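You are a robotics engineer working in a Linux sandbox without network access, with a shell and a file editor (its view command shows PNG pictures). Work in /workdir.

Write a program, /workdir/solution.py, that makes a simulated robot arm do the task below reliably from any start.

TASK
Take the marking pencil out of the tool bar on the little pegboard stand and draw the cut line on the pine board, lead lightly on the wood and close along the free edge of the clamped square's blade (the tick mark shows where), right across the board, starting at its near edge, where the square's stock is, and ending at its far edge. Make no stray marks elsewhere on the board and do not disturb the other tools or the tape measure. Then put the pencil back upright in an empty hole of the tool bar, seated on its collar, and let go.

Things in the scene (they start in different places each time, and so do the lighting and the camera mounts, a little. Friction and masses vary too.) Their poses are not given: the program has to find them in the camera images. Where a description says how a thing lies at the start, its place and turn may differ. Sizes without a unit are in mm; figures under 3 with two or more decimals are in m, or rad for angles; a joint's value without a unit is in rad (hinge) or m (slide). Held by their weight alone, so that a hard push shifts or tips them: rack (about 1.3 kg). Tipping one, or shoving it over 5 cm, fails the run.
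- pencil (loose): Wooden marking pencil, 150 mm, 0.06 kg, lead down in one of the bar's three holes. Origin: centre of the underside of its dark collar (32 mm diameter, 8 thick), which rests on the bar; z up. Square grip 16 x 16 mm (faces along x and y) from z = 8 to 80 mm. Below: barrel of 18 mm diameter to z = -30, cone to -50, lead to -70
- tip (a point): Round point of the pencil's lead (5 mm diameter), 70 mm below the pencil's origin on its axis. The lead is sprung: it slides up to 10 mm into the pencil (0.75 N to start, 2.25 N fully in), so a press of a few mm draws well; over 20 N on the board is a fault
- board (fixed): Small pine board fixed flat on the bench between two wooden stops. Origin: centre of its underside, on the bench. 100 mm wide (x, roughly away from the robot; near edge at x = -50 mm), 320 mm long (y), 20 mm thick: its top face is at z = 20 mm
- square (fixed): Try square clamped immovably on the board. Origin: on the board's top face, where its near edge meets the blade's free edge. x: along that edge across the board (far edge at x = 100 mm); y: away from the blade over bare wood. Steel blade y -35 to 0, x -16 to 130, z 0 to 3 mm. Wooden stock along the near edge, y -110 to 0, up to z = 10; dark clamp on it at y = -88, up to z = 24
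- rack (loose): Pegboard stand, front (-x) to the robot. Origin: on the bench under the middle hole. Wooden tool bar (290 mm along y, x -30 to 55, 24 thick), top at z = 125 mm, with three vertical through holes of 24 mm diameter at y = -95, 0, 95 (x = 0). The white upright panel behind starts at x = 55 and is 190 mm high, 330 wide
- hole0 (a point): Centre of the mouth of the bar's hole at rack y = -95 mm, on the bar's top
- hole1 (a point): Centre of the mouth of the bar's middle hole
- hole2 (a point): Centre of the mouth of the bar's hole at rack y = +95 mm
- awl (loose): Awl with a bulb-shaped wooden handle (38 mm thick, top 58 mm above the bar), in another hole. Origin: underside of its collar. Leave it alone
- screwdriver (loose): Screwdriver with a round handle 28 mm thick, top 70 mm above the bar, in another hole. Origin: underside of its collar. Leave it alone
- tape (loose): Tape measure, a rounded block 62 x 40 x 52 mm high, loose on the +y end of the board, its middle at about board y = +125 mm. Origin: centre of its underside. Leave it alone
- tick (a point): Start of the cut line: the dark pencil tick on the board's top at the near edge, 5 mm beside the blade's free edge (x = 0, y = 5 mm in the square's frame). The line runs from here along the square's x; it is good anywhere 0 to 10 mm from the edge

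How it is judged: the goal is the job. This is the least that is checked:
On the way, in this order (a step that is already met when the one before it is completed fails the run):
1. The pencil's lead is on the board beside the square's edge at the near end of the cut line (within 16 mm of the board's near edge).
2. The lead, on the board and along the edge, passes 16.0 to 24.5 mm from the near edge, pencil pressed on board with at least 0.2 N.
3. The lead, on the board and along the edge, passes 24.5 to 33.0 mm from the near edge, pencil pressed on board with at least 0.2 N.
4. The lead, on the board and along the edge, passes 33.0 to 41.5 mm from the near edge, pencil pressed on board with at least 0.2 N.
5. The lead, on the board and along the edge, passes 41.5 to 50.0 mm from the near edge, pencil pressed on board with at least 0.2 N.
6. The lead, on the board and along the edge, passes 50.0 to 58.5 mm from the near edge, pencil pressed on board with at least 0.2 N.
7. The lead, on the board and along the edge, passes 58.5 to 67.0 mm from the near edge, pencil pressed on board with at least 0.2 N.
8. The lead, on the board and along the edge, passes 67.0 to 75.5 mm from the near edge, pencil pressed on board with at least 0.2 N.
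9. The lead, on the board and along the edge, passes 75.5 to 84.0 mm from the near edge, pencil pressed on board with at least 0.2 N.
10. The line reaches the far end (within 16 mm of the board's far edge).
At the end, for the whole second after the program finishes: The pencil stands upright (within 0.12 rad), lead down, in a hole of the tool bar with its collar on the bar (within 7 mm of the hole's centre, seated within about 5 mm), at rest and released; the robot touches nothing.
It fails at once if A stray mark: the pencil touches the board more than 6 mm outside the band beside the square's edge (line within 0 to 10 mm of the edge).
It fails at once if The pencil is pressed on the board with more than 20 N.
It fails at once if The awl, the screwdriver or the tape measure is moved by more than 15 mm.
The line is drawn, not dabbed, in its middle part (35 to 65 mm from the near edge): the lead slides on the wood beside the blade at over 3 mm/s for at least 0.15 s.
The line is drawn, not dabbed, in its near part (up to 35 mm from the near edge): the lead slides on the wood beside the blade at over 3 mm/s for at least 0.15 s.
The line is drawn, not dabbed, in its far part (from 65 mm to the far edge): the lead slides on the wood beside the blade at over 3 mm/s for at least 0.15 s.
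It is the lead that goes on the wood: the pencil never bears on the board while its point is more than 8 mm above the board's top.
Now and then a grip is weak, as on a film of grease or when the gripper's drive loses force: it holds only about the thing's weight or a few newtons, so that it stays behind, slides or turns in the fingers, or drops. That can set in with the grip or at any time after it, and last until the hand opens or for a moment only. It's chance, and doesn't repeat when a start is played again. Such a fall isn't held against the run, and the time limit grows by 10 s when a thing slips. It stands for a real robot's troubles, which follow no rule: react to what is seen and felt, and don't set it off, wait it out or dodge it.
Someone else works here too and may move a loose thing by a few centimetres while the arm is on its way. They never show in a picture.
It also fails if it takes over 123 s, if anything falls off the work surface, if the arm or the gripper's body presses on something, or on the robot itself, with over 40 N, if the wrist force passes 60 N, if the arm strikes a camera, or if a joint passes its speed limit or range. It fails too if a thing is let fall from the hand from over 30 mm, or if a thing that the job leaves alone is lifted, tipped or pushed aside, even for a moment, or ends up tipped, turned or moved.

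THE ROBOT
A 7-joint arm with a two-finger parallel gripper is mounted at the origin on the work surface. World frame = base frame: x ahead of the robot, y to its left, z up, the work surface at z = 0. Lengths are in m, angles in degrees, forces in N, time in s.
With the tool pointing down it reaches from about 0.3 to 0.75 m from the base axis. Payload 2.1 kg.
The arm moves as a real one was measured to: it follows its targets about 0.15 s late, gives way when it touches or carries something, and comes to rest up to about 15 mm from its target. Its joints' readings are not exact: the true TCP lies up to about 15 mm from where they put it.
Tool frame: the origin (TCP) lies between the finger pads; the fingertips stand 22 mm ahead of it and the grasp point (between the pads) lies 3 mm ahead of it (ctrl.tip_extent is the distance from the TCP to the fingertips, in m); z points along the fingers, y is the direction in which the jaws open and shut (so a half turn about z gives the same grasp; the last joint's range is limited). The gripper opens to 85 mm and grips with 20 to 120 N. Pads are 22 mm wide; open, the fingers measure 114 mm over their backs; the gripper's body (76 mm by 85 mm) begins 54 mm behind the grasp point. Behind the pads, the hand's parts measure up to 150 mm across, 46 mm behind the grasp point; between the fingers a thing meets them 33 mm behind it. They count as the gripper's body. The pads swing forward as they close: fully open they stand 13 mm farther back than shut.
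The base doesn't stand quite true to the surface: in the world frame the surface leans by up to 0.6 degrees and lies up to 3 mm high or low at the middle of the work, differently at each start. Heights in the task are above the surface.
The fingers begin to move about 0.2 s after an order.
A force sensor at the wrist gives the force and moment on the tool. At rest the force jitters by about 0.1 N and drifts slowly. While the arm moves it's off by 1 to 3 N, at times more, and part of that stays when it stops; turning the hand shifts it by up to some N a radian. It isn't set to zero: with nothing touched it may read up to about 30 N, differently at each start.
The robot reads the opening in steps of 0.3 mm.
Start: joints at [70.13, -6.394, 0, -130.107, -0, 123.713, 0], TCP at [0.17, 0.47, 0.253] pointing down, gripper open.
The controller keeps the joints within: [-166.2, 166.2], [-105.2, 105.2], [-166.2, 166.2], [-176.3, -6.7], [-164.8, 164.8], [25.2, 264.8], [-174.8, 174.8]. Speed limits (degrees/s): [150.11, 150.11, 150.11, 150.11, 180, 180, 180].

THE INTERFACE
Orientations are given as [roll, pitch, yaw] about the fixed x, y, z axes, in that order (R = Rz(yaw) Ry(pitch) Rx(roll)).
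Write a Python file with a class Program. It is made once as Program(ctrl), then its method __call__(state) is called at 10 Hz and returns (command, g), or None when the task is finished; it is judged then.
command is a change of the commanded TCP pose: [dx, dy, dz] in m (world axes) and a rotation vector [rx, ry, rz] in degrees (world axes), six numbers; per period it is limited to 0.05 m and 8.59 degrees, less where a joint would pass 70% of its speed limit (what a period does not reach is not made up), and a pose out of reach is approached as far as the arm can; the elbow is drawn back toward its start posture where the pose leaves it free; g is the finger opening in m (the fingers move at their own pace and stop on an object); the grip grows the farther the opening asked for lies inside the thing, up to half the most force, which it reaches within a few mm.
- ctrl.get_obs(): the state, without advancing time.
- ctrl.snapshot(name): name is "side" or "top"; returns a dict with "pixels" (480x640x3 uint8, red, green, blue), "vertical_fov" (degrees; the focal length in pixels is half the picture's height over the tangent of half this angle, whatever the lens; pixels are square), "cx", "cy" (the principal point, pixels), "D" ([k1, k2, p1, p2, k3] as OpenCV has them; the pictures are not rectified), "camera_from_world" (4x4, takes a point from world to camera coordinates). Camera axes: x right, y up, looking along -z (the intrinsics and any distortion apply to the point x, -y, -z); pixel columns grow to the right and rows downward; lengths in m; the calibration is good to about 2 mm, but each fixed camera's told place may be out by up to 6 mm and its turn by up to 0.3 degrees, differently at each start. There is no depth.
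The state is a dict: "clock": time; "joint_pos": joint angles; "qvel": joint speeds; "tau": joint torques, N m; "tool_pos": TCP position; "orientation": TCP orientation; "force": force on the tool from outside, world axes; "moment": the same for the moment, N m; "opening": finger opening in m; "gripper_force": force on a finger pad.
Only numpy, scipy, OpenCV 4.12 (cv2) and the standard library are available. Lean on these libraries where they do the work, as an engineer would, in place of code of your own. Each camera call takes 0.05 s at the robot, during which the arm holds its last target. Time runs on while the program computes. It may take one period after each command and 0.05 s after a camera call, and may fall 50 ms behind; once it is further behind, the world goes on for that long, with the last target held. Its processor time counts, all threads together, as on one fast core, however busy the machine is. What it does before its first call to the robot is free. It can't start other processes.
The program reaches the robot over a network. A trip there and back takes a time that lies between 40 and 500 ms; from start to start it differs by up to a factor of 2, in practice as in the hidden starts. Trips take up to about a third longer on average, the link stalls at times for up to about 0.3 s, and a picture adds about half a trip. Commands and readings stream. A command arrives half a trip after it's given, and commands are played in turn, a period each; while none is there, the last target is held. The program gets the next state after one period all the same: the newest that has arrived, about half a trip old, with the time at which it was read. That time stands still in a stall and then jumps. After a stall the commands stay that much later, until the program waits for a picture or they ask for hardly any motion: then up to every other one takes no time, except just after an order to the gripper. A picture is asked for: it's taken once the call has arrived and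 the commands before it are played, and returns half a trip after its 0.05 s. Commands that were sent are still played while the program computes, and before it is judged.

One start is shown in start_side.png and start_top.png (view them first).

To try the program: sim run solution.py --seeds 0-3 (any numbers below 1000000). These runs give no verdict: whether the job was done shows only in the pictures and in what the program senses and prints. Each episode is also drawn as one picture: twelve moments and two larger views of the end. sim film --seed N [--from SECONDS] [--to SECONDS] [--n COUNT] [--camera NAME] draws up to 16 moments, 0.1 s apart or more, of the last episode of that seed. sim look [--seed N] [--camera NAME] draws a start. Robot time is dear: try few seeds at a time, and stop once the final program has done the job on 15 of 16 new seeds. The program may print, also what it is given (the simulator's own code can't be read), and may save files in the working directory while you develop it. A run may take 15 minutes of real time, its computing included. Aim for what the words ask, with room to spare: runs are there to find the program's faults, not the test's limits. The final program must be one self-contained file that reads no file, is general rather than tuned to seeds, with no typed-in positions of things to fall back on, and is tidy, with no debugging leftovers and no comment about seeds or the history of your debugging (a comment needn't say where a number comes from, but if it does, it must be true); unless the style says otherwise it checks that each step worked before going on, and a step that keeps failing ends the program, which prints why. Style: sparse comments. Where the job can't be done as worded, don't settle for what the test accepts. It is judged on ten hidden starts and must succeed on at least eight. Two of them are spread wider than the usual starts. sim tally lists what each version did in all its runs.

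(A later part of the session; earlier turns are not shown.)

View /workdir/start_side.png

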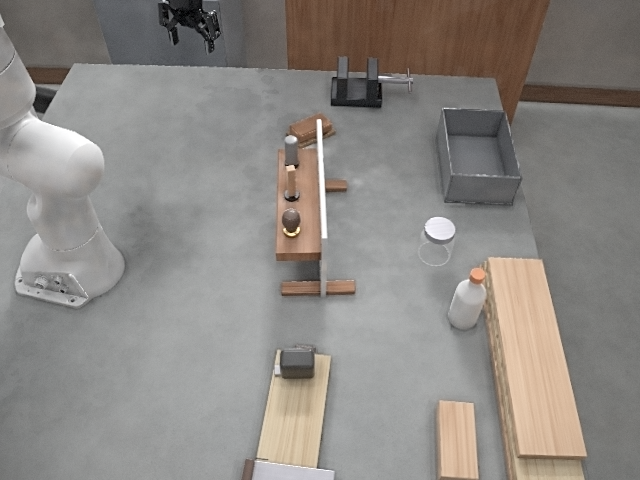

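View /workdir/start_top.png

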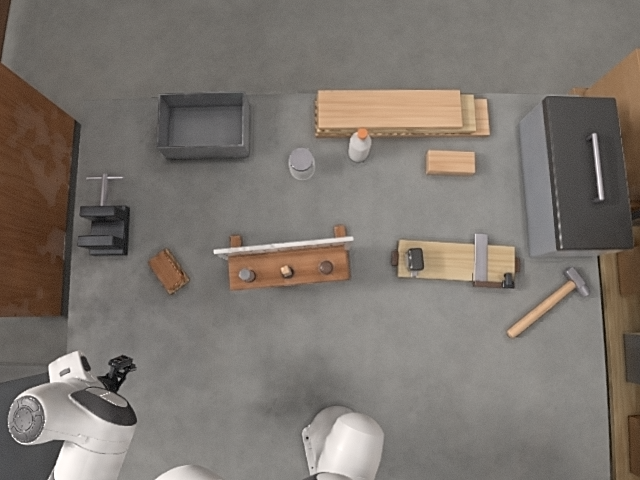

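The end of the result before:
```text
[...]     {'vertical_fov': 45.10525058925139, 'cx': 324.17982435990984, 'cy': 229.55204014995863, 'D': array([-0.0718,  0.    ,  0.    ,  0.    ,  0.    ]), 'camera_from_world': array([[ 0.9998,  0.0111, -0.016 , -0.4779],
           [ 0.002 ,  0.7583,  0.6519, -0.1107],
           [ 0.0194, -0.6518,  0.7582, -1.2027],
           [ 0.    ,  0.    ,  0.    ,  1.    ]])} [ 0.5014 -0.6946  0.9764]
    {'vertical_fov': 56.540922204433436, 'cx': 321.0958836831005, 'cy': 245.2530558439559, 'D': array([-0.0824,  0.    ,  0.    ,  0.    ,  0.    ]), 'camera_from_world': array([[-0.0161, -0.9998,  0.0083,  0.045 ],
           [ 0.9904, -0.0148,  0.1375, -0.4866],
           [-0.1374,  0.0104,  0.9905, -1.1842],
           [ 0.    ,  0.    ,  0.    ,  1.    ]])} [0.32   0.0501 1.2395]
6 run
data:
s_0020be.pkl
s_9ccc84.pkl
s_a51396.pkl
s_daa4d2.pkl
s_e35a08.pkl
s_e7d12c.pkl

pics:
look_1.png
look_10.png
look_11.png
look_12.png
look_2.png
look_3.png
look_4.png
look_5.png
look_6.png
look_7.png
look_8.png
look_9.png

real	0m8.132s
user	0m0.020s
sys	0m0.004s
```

```bash
cd /workdir; cat > z.py <<'E'
import pickle,cv2,numpy as np
ids='daa4d2 e7d12c 0020be e35a08 a51396 9ccc84'.split()
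D=[pickle.load(open(f'data/s_{i}.pkl','rb')) for i in ids]
def crop(im,c,w,h,s):
    x,y=c; im=cv2.getRectSubPix(im,(w,h),(x,y)); return cv2.resize(im,None,fx=s,fy=s,interpolation=cv2.INTER_CUBIC)[...,::-1]
ct=[(220,212),(238,215),(250,228),(282,205),(282,208),(210,222)]
cs=[(365,140),(358,145),(332,145),(370,170),(382,170),(345,130)]
cv2.imwrite('m1.png',np.vstack([np.hstack([crop(D[i]['top']['pixels'],ct[i],160,100,4) for i in r]) for r in((0,1,2),(3,4,5))]))
cv2.imwrite('m2.png',np.vstack([np.hstack([crop(D[i]['side']['pixels'],cs[i],120,150,5) for i in r]) for r in((0,1,2),(3,4,5))]))
bt=[(392,232),(380,226),(405,198),(445,220),(445,212),(435,212)]
cv2.imwrite('m3.png',np.vstack([np.hstack([crop(D[i]['top']['pixels'],bt[i],160,100,4) for i in r]) for r in((0,1,2),(3,4,5))]))
print((D[0]['top']['pixels'].astype(float)-D[0]['top2']['pixels']).std())
E
python3 z.py
```

View /workdir/m1.png

View /workdir/m2.png

View /workdir/m3.png

```text
3.377649581284647
```

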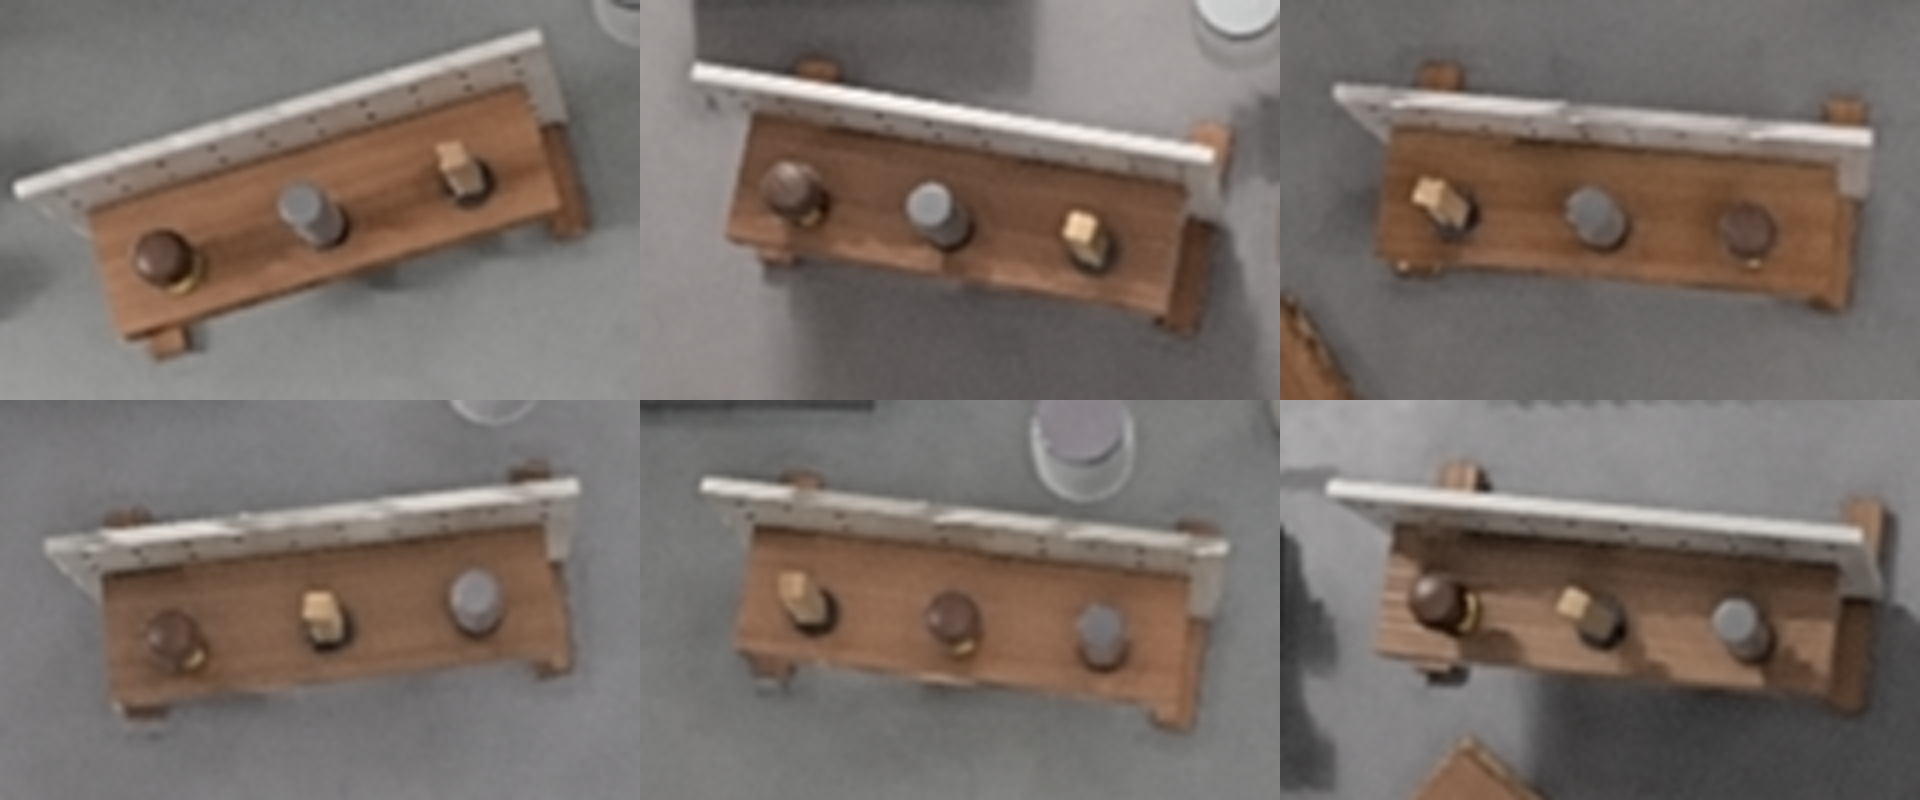

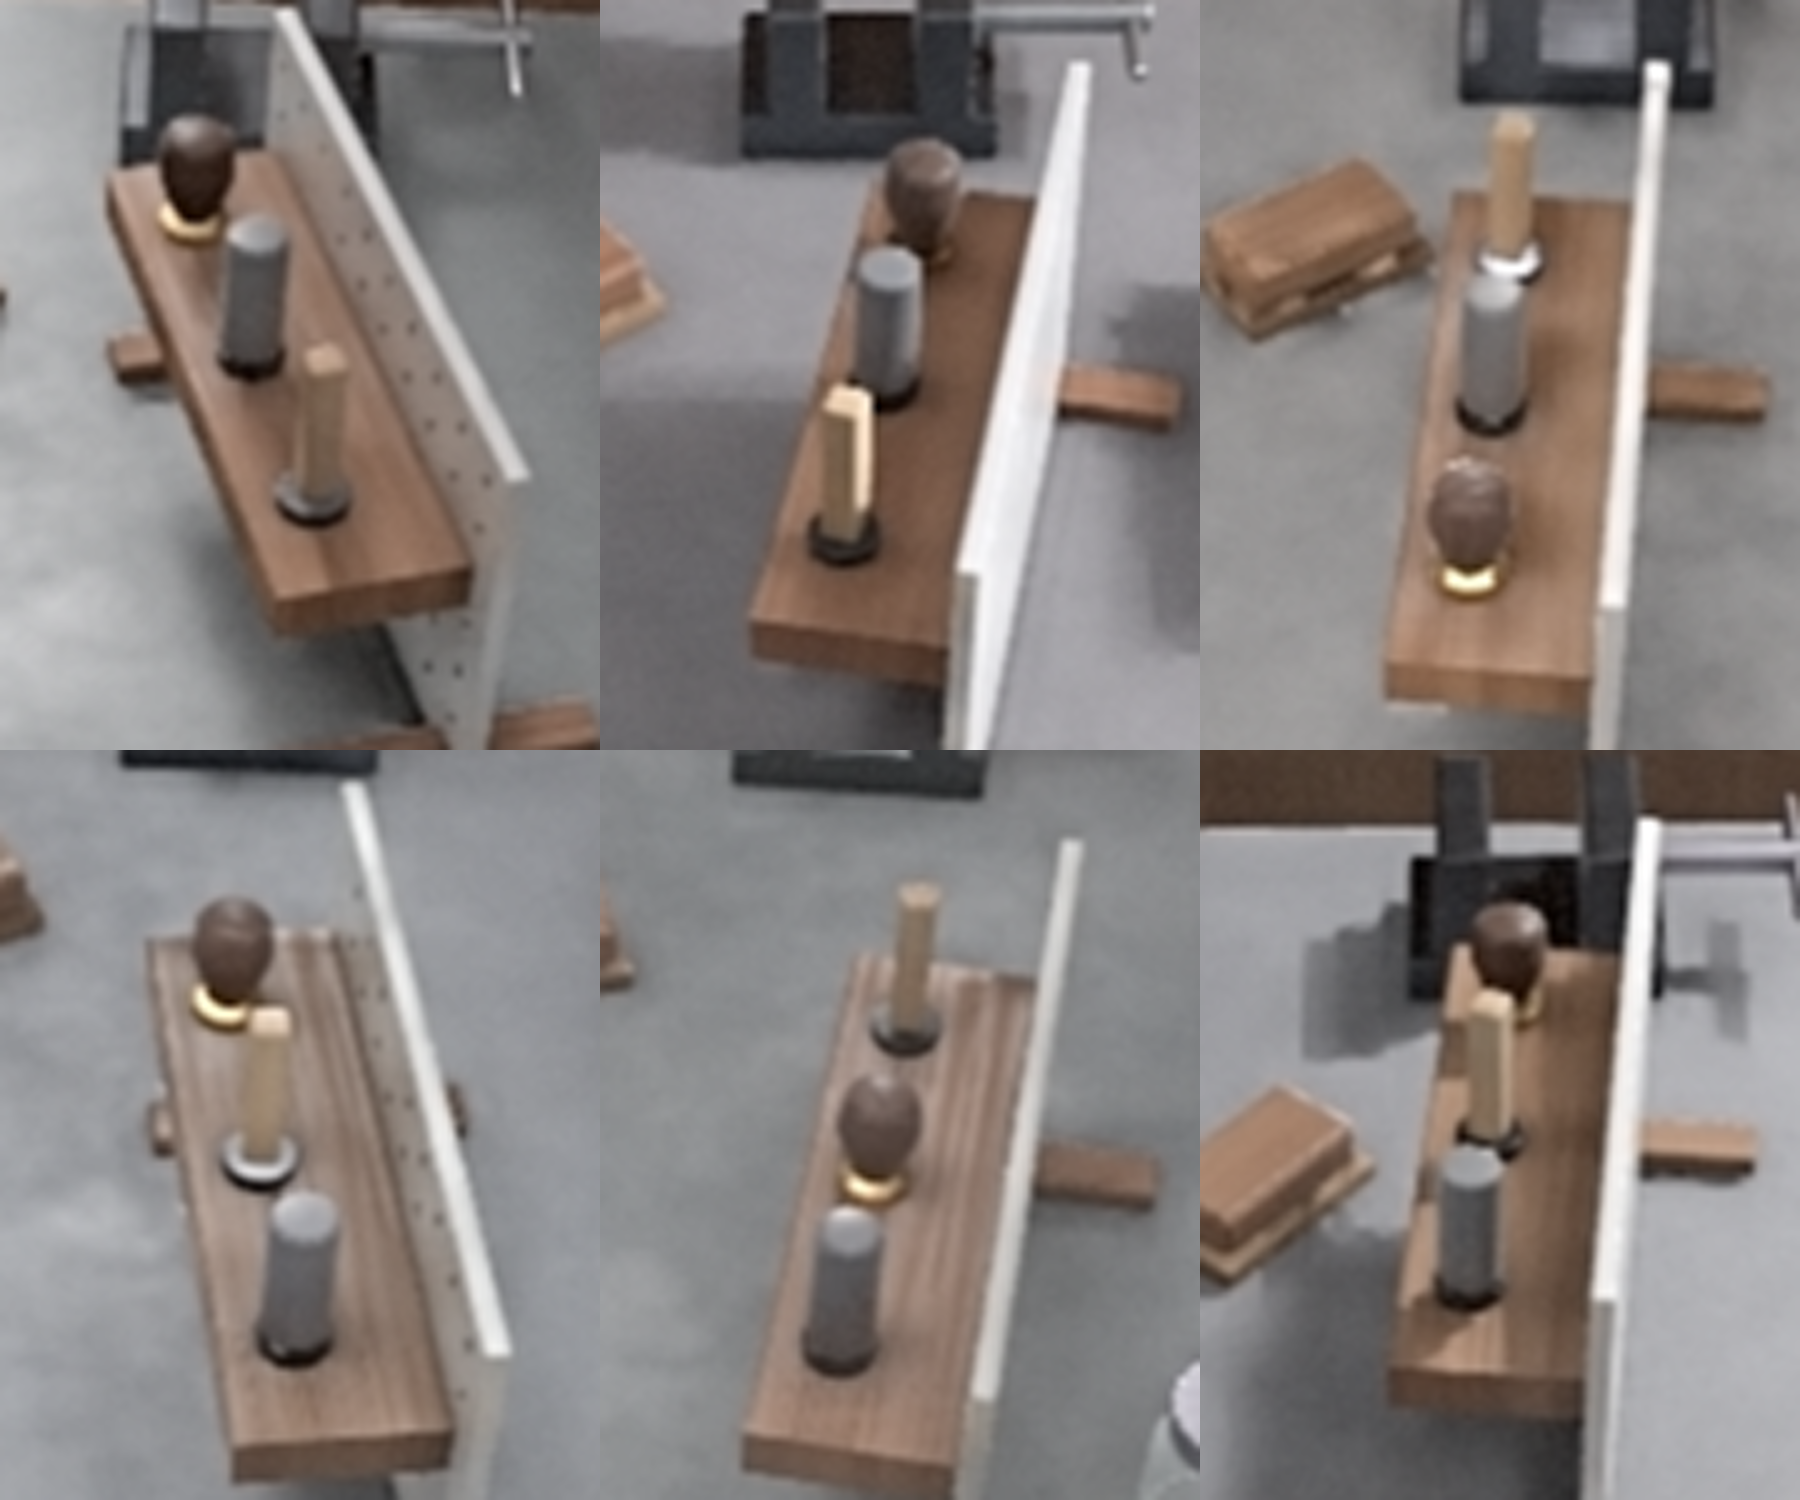

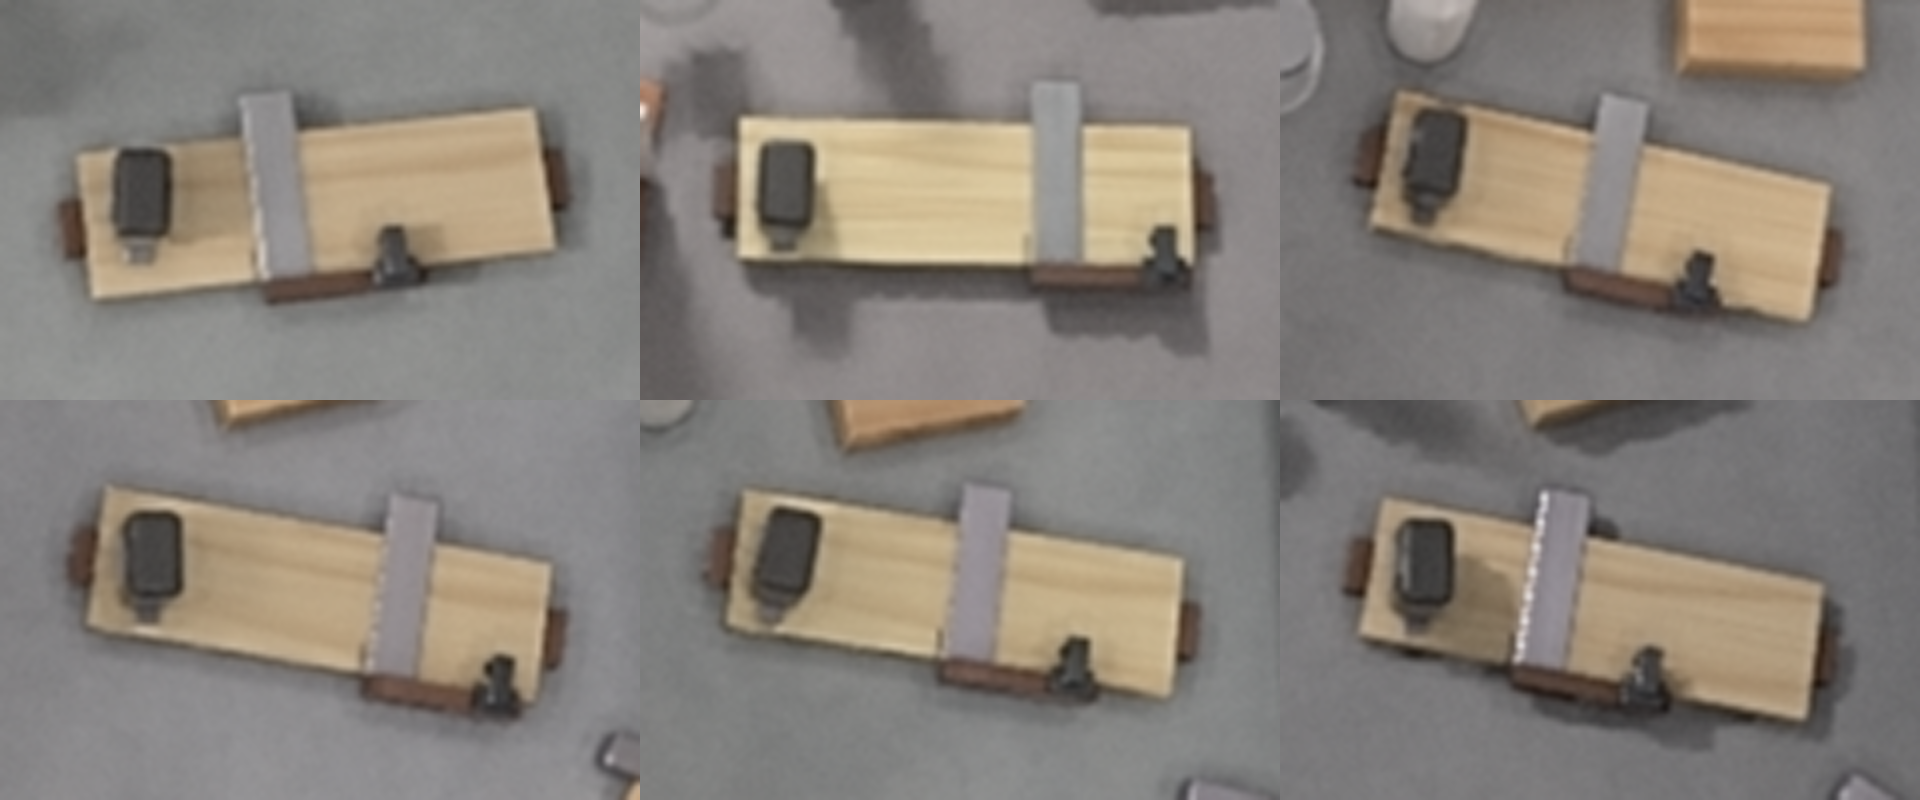

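```bash
cd /workdir; cat > vis.py <<'E'
import cv2
import numpy as np
from scipy.optimize import least_squares, minimize
from scipy.spatial.transform import Rotation as Rot

UP = np.array([0.0, 0.0, 1.0])
BAR_Z, BOARD_Z = 0.125, 0.020
HOLES_Y = (-0.095, 0.0, 0.095)


def rot_z(a):
    return Rot.from_rotvec(a * UP).as_matrix()


def place(pose, pts):
    """Points of a thing's frame in the world, for pose = (x, y, yaw)."""
    return np.asarray(pts, float) @ rot_z(pose[2]).T + [pose[0], pose[1], 0.0]


class View:
    """One picture with its camera model."""

    def __init__(self, shot):
        self.rgb = np.asarray(shot["pixels"], np.uint8)
        self.lab = cv2.cvtColor(self.rgb.astype(np.float32) / 255, cv2.COLOR_RGB2Lab)
        f = self.rgb.shape[0] / 2 / np.tan(np.radians(shot["vertical_fov"]) / 2)
        self.K = np.array([[f, 0, shot["cx"]], [0, f, shot["cy"]], [0, 0, 1]])
        self.D = np.asarray(shot["D"], float)
        T = np.diag([1.0, -1, -1, 1]) @ np.asarray(shot["camera_from_world"])
        self.R, self.eye = T[:3, :3], -T[:3, :3].T @ T[:3, 3]

    def project(self, pts):
        c = (np.asarray(pts) - self.eye) @ self.R.T
        x, y = c[..., 0] / c[..., 2], c[..., 1] / c[..., 2]
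        k1, k2, p1, p2, k3 = self.D
        r = np.minimum(x * x + y * y, 2.0)
        s = 1 + r * (k1 + r * (k2 + r * k3))
        u = x * s + 2 * p1 * x * y + p2 * (r + 2 * x * x)
        v = y * s + 2 * p2 * x * y + p1 * (r + 2 * y * y)
        return np.stack([u, v], -1) * self.K[0, 0] + self.K[:2, 2]

    def sees(self, pts, margin=3):
        uv = self.project(pts)
        return np.all((uv > margin) & (uv < np.array(self.rgb.shape[1::-1]) - 1 - margin), -1)

    def sample(self, pts, image=None):
        return lookup(self.lab if image is None else image, self.project(pts))


def lookup(image, uv):
    flat = uv.reshape(-1, uv.shape[-2], 2).astype(np.float32)
    out = cv2.remap(image, flat, None, cv2.INTER_LINEAR, borderMode=cv2.BORDER_REPLICATE)
    return out.reshape(uv.shape[:-1] + image.shape[2:])


def grid(x0, x1, y0, y1, z, step):
    x, y = np.meshgrid(np.arange(x0, x1, step), np.arange(y0, y1, step), indexing="ij")
    return np.stack([x, y, np.full_like(x, z)], -1)


def woodiness(lab):
    """About 1 on wood and 0 on grey things, in light or shade."""
    return np.clip((np.hypot(lab[..., 1], lab[..., 2]) / (lab[..., 0] + 16) - 0.07) / 0.12, 0, 1) * (lab[..., 2] > 0)


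def search(view, z, patches, step=0.005):
    """Best (score, pose) of a flat pattern of (feature image, weight, x0, x1, y0, y1, z) patches."""
    best = (-np.inf, None)
    planes = [view.sample(grid(0.1, 0.95, -0.85, 0.85, p[6], step), p[0]) for p in patches]
    cells = grid(0.1, 0.95, -0.85, 0.85, 0, step)
    n = int(0.21 / step)
    local = grid(-n * step, (n + 0.5) * step, -n * step, (n + 0.5) * step, 0, step)
    for yaw in np.radians(np.arange(-40, 41, 4)):
        q = local @ rot_z(yaw)
        total = 0
        for plane, (_, weight, x0, x1, y0, y1, _) in zip(planes, patches):
            k = ((q[..., 0] > x0) & (q[..., 0] < x1) & (q[..., 1] > y0) & (q[..., 1] < y1)).astype(np.float32)
            total = total + cv2.filter2D(plane, -1, k * (weight / k.sum()))
        i = np.unravel_index(total.argmax(), total.shape)
        if total[i] > best[0]:
            best = (total[i], np.array([*cells[i][:2], yaw]))
    return best
E
cat > t1.py <<'E'
from vis import *
import pickle,time
ids='daa4d2 e7d12c 0020be e35a08 a51396 9ccc84'.split()
D=[pickle.load(open(f'data/s_{i}.pkl','rb')) for i in ids]
rows=[]
for d in D:
    r=[]
    for n in('top','side'):
        v=View(d[n]); r.append((woodiness(v.lab)*255).astype(np.uint8))
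        r.append(np.clip(v.lab[...,1]*10+100,0,255).astype(np.uint8))
    rows.append(np.hstack(r))
cv2.imwrite('m1.png',cv2.resize(np.vstack(rows),None,fx=.7,fy=.7,interpolation=cv2.INTER_AREA))
for d,(b,r,p,t) in zip(D,[((425,225),(238,205),(0,0),(0,0)),((365,228),(250,222),0,0),((385,195),(268,232),0,0),((435,218),(300,210),0,0),((430,210),(298,212),0,0),((455,215),(228,228),0,0)]):
    v=View(d['top']); print(v.lab[b[1],b[0]],v.lab[r[1],r[0]],v.lab[320,300],v.lab[110,380])
E
python3 t1.py
```

View /workdir/m1.png

```text
[66.467285  4.171875 20.84375 ] [44.818115 13.84375  22.1875  ] [60.009766 -0.734375  0.9375  ] [57.31201  9.      22.0625 ]
[77.97241  0.875   23.21875] [36.56006 11.375   16.0625 ] [52.667236  1.90625   1.296875] [80.97534  5.96875 26.     ]
[68.61572   3.765625 20.3125  ] [36.23047  12.859375 21.765625] [48.529053  1.171875  0.421875] [62.5       7.96875  24.796875]
[67.614746  2.734375 19.40625 ] [42.55371  10.265625 17.15625 ] [52.50244   1.453125 -1.015625] [61.645508  7.59375  24.703125]
[70.3186    1.328125 21.03125 ] [48.236084 11.65625  19.21875 ] [53.167725 -0.1875    0.546875] [61.260986  7.8125   21.9375  ]
[64.678955  3.15625  18.28125 ] [50.579834 10.       17.21875 ] [49.572754  0.59375  -0.40625 ] [62.731934  5.953125 21.71875 ]
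```

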